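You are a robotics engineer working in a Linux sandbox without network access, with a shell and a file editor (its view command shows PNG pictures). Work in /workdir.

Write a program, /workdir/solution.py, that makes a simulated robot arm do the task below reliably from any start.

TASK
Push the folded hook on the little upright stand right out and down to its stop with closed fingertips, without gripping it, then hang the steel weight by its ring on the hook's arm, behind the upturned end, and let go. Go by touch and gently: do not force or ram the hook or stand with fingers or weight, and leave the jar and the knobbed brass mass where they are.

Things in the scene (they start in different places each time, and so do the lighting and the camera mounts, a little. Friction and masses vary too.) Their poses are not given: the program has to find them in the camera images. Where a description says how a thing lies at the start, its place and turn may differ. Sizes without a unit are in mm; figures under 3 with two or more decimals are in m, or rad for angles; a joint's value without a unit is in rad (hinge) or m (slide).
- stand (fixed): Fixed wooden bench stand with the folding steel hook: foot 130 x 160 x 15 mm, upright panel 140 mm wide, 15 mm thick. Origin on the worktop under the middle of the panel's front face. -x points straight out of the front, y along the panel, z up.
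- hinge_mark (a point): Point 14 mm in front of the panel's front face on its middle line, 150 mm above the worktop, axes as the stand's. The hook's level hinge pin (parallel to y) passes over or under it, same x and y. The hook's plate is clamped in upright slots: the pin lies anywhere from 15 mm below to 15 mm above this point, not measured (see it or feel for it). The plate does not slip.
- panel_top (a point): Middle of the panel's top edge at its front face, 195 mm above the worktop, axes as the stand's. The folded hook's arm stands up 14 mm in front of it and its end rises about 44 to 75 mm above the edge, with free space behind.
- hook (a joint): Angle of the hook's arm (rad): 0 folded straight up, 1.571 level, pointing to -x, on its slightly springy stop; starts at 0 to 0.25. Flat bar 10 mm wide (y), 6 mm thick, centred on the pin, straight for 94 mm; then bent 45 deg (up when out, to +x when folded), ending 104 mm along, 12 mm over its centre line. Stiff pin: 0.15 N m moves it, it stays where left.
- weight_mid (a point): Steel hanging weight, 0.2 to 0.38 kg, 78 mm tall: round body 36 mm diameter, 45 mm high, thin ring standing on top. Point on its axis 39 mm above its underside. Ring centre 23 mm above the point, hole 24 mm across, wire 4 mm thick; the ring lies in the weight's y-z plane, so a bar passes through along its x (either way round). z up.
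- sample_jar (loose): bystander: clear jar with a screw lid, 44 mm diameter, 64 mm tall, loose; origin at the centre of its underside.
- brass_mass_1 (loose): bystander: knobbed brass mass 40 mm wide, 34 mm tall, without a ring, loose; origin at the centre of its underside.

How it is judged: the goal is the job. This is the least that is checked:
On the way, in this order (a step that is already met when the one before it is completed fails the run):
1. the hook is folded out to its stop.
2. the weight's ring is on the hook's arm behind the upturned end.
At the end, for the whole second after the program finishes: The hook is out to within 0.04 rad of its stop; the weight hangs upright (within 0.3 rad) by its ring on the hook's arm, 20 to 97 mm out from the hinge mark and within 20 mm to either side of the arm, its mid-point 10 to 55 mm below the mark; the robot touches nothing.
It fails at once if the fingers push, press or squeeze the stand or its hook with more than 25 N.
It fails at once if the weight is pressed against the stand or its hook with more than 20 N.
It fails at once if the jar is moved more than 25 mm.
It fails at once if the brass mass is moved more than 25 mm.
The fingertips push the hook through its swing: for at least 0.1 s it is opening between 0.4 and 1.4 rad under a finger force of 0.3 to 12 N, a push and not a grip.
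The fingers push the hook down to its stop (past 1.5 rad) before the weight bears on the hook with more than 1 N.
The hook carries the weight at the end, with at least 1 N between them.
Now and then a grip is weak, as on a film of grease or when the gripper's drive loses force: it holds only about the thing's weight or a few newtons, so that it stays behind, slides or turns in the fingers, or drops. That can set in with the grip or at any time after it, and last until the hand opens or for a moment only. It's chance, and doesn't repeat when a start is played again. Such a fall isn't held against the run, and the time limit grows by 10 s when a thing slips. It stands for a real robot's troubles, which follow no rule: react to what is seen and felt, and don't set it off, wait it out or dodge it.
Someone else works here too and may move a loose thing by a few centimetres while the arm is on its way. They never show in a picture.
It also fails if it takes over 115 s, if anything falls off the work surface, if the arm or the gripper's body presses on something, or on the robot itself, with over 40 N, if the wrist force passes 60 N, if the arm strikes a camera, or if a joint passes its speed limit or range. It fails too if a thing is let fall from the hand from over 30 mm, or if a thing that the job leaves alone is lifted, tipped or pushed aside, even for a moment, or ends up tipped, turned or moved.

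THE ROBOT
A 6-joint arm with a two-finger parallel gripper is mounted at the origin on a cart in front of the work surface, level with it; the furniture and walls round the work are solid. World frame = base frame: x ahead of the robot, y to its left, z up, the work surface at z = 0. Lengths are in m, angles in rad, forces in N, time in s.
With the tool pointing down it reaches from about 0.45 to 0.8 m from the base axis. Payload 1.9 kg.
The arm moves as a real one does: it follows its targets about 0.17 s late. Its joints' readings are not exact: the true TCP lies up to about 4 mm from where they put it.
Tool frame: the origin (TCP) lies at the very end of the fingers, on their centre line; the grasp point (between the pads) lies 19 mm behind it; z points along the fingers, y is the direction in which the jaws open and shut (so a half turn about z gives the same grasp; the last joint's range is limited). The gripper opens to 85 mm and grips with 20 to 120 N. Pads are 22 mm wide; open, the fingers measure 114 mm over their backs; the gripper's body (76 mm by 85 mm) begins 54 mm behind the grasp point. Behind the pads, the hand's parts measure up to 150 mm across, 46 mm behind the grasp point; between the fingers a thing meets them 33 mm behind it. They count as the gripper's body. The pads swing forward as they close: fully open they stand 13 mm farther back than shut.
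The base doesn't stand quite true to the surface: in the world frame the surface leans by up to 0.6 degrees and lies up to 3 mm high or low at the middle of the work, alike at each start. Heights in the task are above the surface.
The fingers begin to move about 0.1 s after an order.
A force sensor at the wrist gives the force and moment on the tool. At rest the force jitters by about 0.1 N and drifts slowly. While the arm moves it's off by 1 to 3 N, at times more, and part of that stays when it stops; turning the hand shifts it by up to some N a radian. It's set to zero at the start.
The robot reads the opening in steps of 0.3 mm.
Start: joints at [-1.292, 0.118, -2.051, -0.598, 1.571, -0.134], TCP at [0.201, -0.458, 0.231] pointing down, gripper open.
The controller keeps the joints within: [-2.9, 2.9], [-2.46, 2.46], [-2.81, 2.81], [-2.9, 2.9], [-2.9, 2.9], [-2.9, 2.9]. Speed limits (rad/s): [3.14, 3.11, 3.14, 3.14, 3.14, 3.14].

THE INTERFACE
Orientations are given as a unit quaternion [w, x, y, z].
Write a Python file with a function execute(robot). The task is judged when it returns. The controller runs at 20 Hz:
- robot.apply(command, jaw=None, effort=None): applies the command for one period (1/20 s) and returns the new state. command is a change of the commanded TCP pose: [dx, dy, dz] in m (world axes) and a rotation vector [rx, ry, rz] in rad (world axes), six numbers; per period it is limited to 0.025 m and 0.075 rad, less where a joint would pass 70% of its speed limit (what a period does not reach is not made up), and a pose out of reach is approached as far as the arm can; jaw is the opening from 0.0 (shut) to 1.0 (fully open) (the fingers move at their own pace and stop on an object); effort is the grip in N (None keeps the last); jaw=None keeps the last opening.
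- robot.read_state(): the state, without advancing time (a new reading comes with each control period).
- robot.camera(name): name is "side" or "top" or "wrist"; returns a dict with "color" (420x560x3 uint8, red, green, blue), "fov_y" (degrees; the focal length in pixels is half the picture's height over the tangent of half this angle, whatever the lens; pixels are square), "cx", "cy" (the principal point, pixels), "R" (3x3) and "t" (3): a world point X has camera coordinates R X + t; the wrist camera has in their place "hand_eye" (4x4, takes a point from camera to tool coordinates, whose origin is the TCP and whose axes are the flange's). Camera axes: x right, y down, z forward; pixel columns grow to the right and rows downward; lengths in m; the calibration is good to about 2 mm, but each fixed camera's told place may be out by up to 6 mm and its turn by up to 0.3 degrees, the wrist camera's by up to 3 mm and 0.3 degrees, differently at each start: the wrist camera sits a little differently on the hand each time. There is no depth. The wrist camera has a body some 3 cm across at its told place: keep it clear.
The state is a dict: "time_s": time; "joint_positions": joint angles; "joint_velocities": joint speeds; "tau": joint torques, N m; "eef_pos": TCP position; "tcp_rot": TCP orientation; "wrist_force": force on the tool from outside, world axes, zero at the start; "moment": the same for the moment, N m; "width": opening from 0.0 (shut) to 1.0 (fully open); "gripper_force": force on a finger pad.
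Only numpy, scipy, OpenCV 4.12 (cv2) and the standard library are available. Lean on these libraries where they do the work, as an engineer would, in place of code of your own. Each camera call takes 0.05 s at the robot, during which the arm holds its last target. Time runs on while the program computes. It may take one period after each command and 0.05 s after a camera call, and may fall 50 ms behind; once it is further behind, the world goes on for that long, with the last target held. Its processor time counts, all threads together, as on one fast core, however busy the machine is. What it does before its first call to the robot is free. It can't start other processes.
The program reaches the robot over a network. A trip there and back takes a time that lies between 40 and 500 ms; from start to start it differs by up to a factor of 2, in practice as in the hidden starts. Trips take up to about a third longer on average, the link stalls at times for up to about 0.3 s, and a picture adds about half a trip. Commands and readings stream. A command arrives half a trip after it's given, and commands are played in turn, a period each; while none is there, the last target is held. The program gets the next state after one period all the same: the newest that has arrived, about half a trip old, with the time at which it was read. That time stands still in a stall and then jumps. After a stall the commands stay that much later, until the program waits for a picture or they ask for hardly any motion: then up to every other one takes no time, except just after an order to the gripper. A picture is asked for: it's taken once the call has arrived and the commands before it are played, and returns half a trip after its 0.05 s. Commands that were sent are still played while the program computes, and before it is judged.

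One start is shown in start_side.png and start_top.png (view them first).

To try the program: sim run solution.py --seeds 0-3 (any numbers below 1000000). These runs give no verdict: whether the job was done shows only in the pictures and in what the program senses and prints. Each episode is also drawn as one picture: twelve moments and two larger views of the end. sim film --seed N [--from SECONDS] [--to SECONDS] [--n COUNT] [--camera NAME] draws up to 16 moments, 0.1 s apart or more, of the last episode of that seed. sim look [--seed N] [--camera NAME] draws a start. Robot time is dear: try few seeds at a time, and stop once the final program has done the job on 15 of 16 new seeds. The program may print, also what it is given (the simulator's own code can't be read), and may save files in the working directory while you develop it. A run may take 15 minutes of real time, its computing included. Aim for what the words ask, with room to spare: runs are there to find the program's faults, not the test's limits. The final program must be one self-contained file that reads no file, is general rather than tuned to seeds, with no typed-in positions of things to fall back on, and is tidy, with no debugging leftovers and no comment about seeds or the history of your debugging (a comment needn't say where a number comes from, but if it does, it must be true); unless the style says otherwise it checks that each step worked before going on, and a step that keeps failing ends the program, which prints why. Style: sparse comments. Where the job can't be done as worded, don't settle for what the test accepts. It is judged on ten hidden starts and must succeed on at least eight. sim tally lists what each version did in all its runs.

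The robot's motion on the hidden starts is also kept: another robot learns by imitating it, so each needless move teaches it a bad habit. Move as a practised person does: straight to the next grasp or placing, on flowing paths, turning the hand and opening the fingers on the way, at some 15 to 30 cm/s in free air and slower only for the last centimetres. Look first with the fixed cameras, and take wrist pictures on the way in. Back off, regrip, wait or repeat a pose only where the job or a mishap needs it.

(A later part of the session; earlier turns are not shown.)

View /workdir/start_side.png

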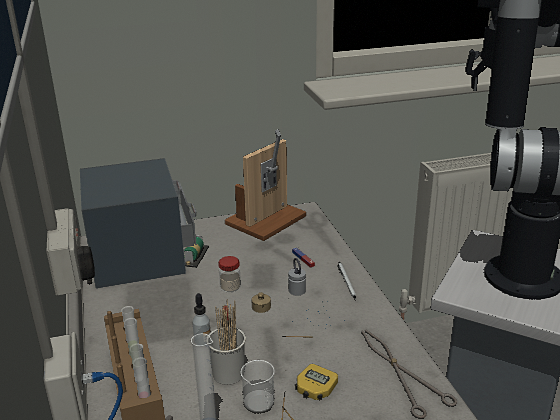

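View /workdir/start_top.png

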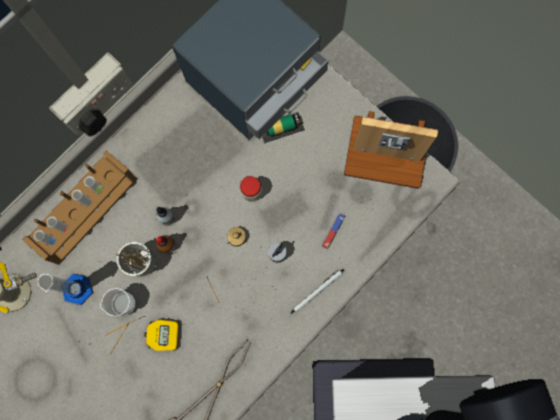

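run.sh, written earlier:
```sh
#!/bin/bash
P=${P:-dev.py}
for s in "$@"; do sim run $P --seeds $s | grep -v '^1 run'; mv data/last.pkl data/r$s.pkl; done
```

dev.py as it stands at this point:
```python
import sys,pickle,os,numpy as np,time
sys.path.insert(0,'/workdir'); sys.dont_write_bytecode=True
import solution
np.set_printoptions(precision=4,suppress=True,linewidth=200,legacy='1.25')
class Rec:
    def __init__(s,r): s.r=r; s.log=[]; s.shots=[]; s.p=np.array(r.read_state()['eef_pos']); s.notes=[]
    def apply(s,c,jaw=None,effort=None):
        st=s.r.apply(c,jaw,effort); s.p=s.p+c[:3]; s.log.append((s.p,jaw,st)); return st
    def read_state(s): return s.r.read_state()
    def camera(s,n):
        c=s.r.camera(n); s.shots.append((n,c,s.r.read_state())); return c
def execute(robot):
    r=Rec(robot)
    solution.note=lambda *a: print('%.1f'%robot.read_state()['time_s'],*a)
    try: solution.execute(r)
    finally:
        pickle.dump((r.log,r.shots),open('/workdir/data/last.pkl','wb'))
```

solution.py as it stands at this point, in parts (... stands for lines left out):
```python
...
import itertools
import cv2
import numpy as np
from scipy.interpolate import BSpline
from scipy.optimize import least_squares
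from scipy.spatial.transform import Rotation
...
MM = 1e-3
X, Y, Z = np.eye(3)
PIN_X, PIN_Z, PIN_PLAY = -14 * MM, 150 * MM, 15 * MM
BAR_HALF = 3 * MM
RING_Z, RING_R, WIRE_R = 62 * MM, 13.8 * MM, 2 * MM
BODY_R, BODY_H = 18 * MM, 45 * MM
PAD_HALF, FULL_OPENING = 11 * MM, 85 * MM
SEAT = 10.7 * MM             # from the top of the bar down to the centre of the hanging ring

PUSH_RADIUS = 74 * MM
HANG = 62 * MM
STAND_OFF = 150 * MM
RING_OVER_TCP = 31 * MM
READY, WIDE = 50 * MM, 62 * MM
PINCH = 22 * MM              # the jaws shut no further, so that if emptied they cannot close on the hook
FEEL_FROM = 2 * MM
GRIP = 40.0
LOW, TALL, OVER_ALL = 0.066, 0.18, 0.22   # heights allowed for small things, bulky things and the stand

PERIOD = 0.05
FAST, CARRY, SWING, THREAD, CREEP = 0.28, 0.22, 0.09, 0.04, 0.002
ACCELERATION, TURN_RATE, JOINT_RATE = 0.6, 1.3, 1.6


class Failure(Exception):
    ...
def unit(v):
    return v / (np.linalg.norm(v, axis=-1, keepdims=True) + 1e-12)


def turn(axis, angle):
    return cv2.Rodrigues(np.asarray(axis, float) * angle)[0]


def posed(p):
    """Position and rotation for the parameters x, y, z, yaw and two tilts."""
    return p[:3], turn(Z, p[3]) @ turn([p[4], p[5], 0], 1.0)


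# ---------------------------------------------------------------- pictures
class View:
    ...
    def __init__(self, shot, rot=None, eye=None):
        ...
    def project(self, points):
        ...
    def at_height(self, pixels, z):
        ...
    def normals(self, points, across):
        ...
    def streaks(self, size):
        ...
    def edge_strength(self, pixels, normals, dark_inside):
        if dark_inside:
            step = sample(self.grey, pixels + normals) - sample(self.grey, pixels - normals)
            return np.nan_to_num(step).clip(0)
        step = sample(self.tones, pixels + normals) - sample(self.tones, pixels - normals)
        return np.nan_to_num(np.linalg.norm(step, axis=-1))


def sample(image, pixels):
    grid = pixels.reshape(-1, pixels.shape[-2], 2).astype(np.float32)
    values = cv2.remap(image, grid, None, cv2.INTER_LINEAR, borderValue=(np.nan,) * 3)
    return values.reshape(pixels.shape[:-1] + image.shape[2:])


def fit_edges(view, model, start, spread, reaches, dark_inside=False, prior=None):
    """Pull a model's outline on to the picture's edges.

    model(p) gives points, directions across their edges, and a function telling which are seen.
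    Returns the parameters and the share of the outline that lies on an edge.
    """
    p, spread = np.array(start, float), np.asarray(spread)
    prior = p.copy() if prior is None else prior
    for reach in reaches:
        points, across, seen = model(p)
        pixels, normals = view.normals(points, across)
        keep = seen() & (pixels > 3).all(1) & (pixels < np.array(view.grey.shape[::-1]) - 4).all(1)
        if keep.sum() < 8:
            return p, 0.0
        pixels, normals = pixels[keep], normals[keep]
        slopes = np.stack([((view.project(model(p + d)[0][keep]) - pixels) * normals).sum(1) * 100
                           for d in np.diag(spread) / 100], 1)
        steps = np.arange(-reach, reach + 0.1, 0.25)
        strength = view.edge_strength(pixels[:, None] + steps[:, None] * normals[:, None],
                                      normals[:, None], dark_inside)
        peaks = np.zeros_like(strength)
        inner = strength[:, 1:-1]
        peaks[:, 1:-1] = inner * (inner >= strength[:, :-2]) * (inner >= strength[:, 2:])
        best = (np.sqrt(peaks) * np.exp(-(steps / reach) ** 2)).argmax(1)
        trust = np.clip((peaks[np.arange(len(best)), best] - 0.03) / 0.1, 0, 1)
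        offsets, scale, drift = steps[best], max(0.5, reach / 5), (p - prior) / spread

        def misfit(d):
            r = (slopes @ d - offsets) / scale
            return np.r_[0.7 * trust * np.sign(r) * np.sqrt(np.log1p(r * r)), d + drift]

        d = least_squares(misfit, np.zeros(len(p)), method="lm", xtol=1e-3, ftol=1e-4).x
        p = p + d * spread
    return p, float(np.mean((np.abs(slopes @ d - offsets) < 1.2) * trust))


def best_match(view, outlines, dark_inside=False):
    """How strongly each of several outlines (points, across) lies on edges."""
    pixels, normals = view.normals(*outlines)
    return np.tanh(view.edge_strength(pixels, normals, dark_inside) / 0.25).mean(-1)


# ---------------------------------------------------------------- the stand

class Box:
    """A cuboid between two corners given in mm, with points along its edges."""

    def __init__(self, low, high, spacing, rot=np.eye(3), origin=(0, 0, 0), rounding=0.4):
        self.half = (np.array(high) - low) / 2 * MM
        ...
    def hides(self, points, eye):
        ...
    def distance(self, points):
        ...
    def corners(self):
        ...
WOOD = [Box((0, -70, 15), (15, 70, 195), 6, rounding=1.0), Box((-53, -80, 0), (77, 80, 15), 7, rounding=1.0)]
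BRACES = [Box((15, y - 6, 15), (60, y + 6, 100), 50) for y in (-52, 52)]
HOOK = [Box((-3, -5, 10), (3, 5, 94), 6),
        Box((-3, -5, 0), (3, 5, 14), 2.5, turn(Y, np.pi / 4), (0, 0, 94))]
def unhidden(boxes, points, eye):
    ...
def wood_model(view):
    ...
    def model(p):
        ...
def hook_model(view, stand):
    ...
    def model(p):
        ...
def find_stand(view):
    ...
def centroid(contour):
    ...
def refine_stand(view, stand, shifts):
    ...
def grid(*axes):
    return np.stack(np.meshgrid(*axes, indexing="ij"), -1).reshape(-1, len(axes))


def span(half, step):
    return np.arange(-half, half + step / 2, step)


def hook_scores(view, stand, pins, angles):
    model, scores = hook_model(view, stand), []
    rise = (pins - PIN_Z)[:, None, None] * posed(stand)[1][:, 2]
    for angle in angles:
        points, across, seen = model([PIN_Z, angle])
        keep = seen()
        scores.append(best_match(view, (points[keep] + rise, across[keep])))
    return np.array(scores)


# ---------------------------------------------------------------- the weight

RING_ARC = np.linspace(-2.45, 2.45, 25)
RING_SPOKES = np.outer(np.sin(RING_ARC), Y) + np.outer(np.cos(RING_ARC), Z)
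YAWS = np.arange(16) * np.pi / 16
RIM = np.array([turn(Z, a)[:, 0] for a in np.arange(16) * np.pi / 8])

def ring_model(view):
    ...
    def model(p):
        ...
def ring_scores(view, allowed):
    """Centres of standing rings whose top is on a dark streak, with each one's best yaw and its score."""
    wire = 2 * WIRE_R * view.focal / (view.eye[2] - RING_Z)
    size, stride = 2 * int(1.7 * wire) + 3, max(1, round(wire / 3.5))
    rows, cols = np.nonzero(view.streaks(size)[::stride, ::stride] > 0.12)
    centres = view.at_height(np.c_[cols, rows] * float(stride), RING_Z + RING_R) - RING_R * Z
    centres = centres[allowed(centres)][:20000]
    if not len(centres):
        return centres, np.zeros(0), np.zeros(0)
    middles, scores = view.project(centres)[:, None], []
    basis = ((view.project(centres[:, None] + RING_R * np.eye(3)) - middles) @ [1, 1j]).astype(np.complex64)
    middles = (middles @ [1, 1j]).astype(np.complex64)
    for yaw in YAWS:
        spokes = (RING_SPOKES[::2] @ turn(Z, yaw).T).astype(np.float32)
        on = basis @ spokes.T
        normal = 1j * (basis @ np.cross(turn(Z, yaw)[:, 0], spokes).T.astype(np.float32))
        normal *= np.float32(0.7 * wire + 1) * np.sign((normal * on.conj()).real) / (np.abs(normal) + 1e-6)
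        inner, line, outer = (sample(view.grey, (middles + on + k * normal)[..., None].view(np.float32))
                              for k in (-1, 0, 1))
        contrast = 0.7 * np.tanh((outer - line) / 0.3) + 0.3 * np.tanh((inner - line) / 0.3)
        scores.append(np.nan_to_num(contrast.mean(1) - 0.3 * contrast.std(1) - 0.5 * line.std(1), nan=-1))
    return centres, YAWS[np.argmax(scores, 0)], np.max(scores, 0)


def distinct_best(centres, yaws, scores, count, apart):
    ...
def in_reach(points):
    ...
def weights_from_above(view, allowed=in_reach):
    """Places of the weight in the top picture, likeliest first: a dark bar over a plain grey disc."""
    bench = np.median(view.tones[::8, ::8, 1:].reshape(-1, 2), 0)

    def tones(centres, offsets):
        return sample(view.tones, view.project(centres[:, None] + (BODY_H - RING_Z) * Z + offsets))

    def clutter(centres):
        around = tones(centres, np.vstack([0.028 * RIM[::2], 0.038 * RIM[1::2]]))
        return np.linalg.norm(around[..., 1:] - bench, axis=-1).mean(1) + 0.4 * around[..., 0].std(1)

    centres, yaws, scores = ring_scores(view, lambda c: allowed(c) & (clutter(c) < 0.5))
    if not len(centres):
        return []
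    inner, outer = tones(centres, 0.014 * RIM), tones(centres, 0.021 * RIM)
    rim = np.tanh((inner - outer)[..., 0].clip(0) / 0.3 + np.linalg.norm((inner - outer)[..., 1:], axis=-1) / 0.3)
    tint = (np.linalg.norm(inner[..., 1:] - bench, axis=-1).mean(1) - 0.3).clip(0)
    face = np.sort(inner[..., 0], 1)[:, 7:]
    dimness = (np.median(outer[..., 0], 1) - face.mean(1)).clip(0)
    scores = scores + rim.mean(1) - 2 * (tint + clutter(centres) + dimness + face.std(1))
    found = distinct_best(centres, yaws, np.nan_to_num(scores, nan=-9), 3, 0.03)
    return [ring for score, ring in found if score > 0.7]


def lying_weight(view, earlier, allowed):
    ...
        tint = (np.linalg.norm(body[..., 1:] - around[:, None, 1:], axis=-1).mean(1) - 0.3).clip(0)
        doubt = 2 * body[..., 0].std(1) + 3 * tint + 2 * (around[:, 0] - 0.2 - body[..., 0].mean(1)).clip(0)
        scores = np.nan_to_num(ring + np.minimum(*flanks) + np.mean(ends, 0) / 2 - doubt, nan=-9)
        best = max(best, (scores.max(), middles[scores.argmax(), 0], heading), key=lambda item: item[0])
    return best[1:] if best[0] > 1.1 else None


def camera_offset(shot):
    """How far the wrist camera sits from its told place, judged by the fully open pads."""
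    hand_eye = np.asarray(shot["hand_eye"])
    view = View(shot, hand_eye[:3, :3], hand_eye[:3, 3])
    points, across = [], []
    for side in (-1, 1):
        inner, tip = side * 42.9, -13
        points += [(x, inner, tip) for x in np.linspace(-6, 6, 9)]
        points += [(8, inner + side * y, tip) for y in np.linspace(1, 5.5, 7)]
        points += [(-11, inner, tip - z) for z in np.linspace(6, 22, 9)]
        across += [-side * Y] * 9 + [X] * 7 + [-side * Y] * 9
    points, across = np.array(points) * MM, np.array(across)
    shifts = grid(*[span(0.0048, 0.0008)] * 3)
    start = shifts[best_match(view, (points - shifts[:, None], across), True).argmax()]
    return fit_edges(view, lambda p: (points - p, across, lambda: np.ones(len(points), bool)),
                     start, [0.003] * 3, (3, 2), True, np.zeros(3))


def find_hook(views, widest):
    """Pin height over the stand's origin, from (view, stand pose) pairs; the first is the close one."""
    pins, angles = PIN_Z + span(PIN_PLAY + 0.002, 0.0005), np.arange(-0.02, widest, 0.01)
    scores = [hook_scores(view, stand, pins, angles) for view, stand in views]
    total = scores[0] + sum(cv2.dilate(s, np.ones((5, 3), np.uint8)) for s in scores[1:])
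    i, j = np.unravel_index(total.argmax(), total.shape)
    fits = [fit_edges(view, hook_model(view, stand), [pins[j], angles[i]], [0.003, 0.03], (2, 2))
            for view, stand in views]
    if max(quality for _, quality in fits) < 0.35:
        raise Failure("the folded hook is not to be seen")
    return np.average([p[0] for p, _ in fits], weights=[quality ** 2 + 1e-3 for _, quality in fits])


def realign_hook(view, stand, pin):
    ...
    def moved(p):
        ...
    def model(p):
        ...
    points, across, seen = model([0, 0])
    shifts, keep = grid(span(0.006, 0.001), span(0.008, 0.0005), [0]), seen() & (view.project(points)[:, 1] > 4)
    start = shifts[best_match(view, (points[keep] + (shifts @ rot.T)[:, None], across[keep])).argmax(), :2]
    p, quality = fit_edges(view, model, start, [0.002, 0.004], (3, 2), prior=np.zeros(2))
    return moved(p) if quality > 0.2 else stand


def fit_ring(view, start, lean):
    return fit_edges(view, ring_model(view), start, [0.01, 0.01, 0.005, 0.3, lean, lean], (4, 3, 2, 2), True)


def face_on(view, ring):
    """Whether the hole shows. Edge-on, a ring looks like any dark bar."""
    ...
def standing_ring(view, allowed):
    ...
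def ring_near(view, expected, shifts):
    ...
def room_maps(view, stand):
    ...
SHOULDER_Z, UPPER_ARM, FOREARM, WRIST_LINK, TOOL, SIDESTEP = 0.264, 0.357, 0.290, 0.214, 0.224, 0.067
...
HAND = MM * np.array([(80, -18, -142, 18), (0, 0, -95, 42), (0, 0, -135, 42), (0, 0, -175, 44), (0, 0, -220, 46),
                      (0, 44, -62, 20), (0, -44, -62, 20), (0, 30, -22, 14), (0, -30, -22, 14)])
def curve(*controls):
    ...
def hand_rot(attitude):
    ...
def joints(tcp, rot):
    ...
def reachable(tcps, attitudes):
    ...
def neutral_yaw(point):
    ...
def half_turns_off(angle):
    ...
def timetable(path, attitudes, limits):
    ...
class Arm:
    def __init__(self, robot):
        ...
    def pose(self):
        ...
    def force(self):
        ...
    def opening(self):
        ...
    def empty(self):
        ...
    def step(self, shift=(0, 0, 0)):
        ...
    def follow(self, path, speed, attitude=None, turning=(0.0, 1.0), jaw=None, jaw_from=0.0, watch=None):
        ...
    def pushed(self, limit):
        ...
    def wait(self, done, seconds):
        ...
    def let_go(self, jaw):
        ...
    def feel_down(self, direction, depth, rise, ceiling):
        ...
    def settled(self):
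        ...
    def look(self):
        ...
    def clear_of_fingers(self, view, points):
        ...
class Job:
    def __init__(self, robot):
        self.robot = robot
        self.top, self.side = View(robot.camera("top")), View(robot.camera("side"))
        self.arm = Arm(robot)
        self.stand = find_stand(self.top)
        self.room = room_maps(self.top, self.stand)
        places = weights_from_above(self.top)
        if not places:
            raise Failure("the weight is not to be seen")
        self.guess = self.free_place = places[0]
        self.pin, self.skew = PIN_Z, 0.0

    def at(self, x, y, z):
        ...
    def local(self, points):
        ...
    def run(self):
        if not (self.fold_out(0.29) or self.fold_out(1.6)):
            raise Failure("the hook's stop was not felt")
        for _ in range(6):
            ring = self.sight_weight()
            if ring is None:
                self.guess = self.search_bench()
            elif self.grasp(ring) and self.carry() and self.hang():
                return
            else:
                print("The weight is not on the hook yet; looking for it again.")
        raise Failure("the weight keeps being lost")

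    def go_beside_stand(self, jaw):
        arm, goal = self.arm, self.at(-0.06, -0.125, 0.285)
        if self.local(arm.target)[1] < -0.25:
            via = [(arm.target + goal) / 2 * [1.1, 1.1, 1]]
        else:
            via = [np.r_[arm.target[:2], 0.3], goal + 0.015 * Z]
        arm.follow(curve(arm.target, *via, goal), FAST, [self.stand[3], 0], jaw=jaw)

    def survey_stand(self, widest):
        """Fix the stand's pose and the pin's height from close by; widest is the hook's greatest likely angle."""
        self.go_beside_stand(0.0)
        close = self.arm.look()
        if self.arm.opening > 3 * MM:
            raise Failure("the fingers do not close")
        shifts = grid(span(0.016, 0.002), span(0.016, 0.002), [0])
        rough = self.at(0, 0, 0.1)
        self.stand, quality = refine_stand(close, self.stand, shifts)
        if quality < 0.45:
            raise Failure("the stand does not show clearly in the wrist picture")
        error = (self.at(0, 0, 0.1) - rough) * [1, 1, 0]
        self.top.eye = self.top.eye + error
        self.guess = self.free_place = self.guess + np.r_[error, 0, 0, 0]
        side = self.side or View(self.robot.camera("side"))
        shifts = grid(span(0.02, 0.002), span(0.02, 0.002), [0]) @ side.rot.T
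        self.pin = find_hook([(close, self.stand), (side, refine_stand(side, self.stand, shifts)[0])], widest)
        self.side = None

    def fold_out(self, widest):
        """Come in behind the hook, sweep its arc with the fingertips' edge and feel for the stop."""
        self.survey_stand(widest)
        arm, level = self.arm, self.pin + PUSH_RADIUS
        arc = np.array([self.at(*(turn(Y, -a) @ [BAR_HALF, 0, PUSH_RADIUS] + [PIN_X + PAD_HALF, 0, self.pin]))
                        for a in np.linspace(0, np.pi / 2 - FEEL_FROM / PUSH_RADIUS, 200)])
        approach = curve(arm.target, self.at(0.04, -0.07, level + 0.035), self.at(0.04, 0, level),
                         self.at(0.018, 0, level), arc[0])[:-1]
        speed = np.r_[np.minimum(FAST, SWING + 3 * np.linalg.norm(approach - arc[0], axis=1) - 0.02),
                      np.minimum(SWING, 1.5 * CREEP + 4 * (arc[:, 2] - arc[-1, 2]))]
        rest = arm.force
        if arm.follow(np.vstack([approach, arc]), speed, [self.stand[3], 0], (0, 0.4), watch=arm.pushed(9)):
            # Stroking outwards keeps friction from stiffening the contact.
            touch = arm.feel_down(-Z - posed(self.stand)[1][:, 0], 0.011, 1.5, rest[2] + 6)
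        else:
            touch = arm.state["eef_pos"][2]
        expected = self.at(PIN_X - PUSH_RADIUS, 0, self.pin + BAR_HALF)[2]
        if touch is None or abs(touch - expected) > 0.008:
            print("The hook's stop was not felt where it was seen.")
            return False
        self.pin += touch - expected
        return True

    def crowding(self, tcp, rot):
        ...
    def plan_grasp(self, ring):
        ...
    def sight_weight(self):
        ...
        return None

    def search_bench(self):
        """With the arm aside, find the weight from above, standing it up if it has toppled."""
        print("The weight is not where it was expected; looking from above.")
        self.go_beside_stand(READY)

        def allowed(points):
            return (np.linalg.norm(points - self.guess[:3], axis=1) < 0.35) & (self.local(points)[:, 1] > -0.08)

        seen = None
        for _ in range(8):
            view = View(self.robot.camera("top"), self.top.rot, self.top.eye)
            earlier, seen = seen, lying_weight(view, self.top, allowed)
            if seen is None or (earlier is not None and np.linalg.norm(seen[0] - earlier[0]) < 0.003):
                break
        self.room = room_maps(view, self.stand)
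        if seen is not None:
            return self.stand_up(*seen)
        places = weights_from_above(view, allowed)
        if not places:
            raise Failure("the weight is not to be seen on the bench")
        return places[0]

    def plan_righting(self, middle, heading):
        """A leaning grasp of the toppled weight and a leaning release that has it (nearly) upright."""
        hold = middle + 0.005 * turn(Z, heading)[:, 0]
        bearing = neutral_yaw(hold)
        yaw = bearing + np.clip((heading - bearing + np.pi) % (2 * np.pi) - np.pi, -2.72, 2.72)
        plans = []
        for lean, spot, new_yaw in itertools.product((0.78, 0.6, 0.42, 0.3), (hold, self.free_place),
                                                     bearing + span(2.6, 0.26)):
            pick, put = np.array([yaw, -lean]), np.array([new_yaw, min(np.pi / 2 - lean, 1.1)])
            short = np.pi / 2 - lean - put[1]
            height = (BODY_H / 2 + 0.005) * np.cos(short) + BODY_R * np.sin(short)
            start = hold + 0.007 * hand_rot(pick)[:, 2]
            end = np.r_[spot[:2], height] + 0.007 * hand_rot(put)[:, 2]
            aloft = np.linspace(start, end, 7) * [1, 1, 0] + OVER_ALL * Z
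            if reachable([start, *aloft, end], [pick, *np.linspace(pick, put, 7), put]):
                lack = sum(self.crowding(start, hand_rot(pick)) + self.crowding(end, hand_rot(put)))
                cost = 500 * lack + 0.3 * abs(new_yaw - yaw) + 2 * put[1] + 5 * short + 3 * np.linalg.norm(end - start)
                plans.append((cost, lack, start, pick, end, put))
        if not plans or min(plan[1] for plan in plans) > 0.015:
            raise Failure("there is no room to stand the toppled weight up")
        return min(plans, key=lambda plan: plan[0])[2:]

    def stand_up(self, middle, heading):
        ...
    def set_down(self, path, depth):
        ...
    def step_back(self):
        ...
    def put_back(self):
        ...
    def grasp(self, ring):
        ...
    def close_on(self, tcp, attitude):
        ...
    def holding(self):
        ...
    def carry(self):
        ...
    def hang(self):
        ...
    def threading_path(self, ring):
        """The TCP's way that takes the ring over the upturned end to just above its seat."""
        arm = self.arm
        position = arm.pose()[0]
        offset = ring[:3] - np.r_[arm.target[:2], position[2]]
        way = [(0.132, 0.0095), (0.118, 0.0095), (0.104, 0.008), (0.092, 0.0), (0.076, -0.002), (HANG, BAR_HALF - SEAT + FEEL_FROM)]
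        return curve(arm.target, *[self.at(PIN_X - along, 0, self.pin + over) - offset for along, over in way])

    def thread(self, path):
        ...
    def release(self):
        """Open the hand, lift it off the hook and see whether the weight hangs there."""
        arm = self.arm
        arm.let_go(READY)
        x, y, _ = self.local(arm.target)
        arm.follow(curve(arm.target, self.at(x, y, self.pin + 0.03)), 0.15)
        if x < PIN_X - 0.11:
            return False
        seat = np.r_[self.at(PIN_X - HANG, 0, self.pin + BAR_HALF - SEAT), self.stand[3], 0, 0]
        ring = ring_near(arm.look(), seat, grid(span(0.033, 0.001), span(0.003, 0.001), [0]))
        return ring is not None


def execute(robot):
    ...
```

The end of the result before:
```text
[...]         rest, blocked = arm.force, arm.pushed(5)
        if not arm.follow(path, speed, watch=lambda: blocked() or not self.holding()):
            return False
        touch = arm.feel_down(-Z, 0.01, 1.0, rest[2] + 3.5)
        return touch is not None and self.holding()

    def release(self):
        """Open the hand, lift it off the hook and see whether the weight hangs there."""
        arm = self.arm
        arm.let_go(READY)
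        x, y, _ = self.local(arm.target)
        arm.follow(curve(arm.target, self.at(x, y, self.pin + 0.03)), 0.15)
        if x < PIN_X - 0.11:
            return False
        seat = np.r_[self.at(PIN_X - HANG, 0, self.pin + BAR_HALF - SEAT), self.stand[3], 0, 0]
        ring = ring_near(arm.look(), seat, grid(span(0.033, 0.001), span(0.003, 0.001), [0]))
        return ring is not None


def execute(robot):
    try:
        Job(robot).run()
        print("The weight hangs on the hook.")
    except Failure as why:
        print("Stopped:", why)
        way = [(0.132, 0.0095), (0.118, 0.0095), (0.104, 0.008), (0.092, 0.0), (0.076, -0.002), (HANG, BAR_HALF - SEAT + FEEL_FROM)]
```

```bash
cd /workdir; python3 - <<'E'
s=open('solution.py').read()
def rep(a,b):
    global s
    assert s.count(a)==1,(a,s.count(a)); s=s.replace(a,b)
def between(a,b,new):
    global s
    i=s.index(a); j=s.index(b,i); s=s[:i]+new+s[j:]
between("def sample(","def fit_edges",'''def sample(image, pixels):
    count = pixels.size // 2
    rows = np.zeros((count // 256 + 1, 256, 2), np.float32)
    rows.reshape(-1, 2)[:count] = pixels.reshape(-1, 2)
    values = cv2.remap(image, rows, None, cv2.INTER_LINEAR, borderValue=(np.nan,) * 3)
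    return values.reshape(-1, *image.shape[2:])[:count].reshape(pixels.shape[:-1] + image.shape[2:])


''')
g=s[s.index("def grid("):s.index("def hook_scores")]; s=s.replace(g,""); rep("def posed(p):",g+"def posed(p):")
h=s[s.index("def find_hook("):s.index("def fit_ring(")]; s=s.replace(h,""); rep("# ---------------------------------------------------------------- the weight",h+"# ---------------------------------------------------------------- the weight")
c=s[s.index("def camera_offset("):s.index("def fit_ring(")]; s=s.replace(c,""); rep("# ---------------------------------------------------------------- the stand",c+"# ---------------------------------------------------------------- the stand")
rep("    middles, scores = view.project(centres)[:, None], []\n","    # Pixels are complex numbers here, so that 1j turns a tangent into a normal.\n    middles, scores = view.project(centres)[:, None], []\n")
rep("return [ring for score, ring in found if score > 0.7]","return [(score, ring) for score, ring in found if score > 0.7]")
rep('"""Places of the weight in the top picture, likeliest first','"""Scored places of the weight in the top picture, likeliest first')
rep("self.guess = self.free_place = places[0]\n","self.guess = self.free_place = places[0][1]\n        self.tried = []\n")
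between("        def allowed(points):\n            return (np.linalg.norm(points - self.guess","    def plan_righting",'''        self.tried.append(self.guess[:2])

        def allowed(points):
            return (np.linalg.norm(points - self.guess[:3], axis=1) < 0.45) & (self.local(points)[:, 1] > -0.08)

        lying = None
        for _ in range(8):
            view = View(self.robot.camera("top"), self.top.rot, self.top.eye)
            self.room = room_maps(view, self.stand)
            places = weights_from_above(view, lambda c: in_reach(c) & allowed(c))
            for score, ring in places:
                if score > 0.85 and np.linalg.norm(self.tried - ring[:2], axis=1).min() > 0.008:
                    return ring
            earlier, lying = lying, lying_weight(view, self.top, allowed)
            if lying is None:
                if not places:
                    raise Failure("the weight is not to be seen on the bench")
                return places[0][1]
            if earlier is not None and np.linalg.norm(lying[0] - earlier[0]) < 0.003:
                return self.stand_up(*lying)
        raise Failure("the toppled weight does not come to rest")

''')
rep("self.go_beside_stand(READY)\n\n        self.tried","self.go_beside_stand(READY)\n        self.tried")
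rep("0.011, 1.5, rest[2] + 6)","0.011, 2.0, rest[2] + 6)")
rep("(self.fold_out(0.29) or self.fold_out(1.6))","(self.fold_out(again=False) or self.fold_out(again=True))")
rep("def fold_out(self, widest):","def fold_out(self, again):"); rep("self.survey_stand(widest)","self.survey_stand(again)")
rep('''def survey_stand(self, widest):
        """Fix the stand's pose and the pin's height from close by; widest is the hook's greatest likely angle."""''','''def survey_stand(self, again):
        """Fix the stand's pose and the pin's height from close by, and with them the top camera's place."""''')
between("        side = self.side or","    def fold_out",'''        side = View(self.robot.camera("side")) if again else self.side
        shifts = grid(span(0.02, 0.002), span(0.02, 0.002), [0]) @ side.rot.T
        self.pin = find_hook([(close, self.stand), (side, refine_stand(side, self.stand, shifts)[0])],
                             1.6 if again else 0.29)

''')
rep("(0.076, -0.002), (HANG,","(0.076, -0.002),\n               (HANG,")
rep("# heights allowed for small things, bulky things and the stand","# heights assumed for small and bulky things; a height clear of all")
rep("PUSH_RADIUS = 74 * MM\nHANG = 62 * MM\nSTAND_OFF = 150 * MM\n","PUSH_RADIUS, HANG, STAND_OFF = 74 * MM, 62 * MM, 150 * MM   # from the pin: fingertips, hung ring, waiting ring\n")
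rep('''        ring = ring_near(arm.look(), seat, grid(span(0.033, 0.001), span(0.003, 0.001), [0]))
        return ring is not None''','''        return ring_near(arm.look(), seat, grid(span(0.033, 0.001), span(0.003, 0.001), [0])) is not None''')
open('solution.py','w').write(s)

d=open('dev.py').read()
d=d.replace("    solution.note=lambda *a: print('%.1f'%robot.read_state()['time_s'],*a)\n","""    def spy(o,n):
        f=getattr(o,n)
        def g(*a,**k):
            x=f(*a,**k); print('%.1f'%robot.read_state()['time_s'],n,x); return x
        setattr(o,n,g)
    for n in ('standing_ring','ring_near','lying_weight','find_hook'): spy(solution,n)
    for n in ('plan_righting',): spy(solution.Job,n)
    spy(solution.Arm,'feel_down')
""")
open('dev.py','w').write(d)
E
awk 'length>120' solution.py; python3 -m pyflakes solution.py 2>&1 | head -3
cat > bad.py <<'E'
# development only: the first in-hand look finds nothing, and the first stop is not felt
import sys; sys.path.insert(0,'/workdir'); sys.dont_write_bytecode=True
import dev, solution
f=solution.ring_near; n=[0]
def g(*a):
    n[0]+=1; return None if n[0]==1 else f(*a)
solution.ring_near=g
h=solution.Arm.feel_down; m=[0]
def k(*a):
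    m[0]+=1; x=h(*a); return None if m[0]==1 else x
solution.Arm.feel_down=k
execute=dev.execute
E
P=bad.py ./run.sh 28; echo 1.0 > delay; P=drop.py ./run.sh 29 30;  echo 3.4 > delay; P=drop.py ./run.sh 31
```

```text
seed 28: ran (69.02 s, 0.64 s of it while the program computed)
  peaks (forces smoothed over 0.04 s; joint_speed as a share of its limit): {'wrist_N': 20.96, 'joint_speed': 0.51}
  printed:
    5.5 find_hook 0.13302041394786837
    12.1 feel_down None
    The hook's stop was not felt where it was seen.
    16.0 find_hook 0.13658557674010227
    23.7 feel_down 0.13710059141802858
    26.6 standing_ring [0.3651 0.275  0.06   1.5453 0.0001 0.0021]
    31.7 ring_near None
    The weight sits badly in the hand; putting it back for a new grasp.
    46.7 feel_down 0.030003065166846348
    The weight is not on the hook yet; looking for it again.
    50.7 standing_ring [ 0.3656  0.2752  0.0608  1.5449 -0.0001 -0.0023]
    The weight is not on the hook yet; looking for it again.
    55.6 standing_ring [0.3624 0.2743 0.0615 1.7308 0.0002 0.0044]
    60.8 ring_near [ 0.4148  0.1697  0.1439 -0.2412 -0.0198 -0.0028]
    64.9 feel_down 0.0960412185891157
    67.5 ring_near [ 0.4954  0.1227  0.1269 -0.2561  0.0081 -0.0083]
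    The weight hangs on the hook.
seed 28 drawn, picture: /workdir/pics/film_63_28.png
seed 29: ran (34.63 s, 0.25 s of it while the program computed)
  peaks (forces smoothed over 0.04 s; joint_speed as a share of its limit): {'wrist_N': 11.57, 'joint_speed': 0.47}
  printed:
    5.8 find_hook 0.13616971786465673
    11.8 feel_down 0.13912636051534336
    14.7 standing_ring [ 0.3469  0.3064  0.0607  2.356  -0.0002 -0.0019]
    The weight is not on the hook yet; looking for it again.
    21.6 standing_ring [ 0.3443  0.2366  0.0598  2.62    0.     -0.003 ]
    27.0 ring_near [ 0.4064  0.1211  0.1478 -0.0992 -0.0135  0.0119]
    30.4 feel_down 0.09674372520162401
    33.1 ring_near [ 0.4906  0.0842  0.1281 -0.0972  0.0011  0.0017]
    The weight hangs on the hook.
seed 29 drawn, picture: /workdir/pics/film_64_29.png
seed 30: ran (25.35 s, 1.31 s of it while the program computed)
  peaks (forces smoothed over 0.04 s; joint_speed as a share of its limit): {'wrist_N': 9.57, 'joint_speed': 0.37}
  printed:
    4.6 find_hook 0.1556214608594149
    11.7 feel_down 0.1585026573533411
    14.0 standing_ring [ 0.4966  0.2287  0.059   0.9005 -0.0001 -0.0095]
    The weight is not on the hook yet; looking for it again.
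    20.2 standing_ring None
    The weight is not where it was expected; looking from above.
    23.0 lying_weight (array([0.375 , 0.1137, 0.018 ]), 3.272492347489368)
    23.9 lying_weight (array([0.375 , 0.1137, 0.018 ]), 3.272492347489368)
    The weight has toppled; standing it up.
    Stopped: there is no room to stand the toppled weight up
seed 30 drawn, picture: /workdir/pics/film_65_30.png
seed 31: stopped at 29.47 s: the force at the wrist passed 60 N (29.47 s, 1.27 s of it while the program computed)
  peaks (forces smoothed over 0.04 s; joint_speed as a share of its limit): {'wrist_N': 69.02, 'joint_speed': 0.52}; upsets: ['weight was moved 18 mm at 11.6 s']
  printed:
    4.4 find_hook 0.15136520124846256
    10.2 feel_down 0.1550928423492179
    12.9 standing_ring [ 0.5287  0.3297  0.0587  0.9244 -0.0002 -0.0174]
    17.8 ring_near [ 0.4376  0.0623  0.1643  0.0037 -0.0278 -0.0049]
    21.0 ring_near None
    The weight is not on the hook yet; looking for it again.
    22.4 standing_ring [0.5456 0.0299 0.0582 0.0242 0.0004 0.0001]
    24.1 standing_ring [ 0.5856 -0.0242  0.0626 -0.0068  0.0041  0.0452]
    The weight is not where it was expected; looking from above.
    26.5 lying_weight (array([ 0.4721, -0.0391,  0.018 ]), 1.5707963267948966)
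    27.2 lying_weight (array([ 0.47  , -0.0391,  0.018 ]), 1.5707963267948966)
    The weight has toppled; standing it up.
    27.3 plan_righting (array([ 0.47 , -0.039,  0.013]), array([ 1.5708, -0.78  ]), array([ 0.4698, -0.0291,  0.0226]), array([1.6049, 0.7908]))
seed 31 drawn, picture: /workdir/pics/film_66_31.png
```

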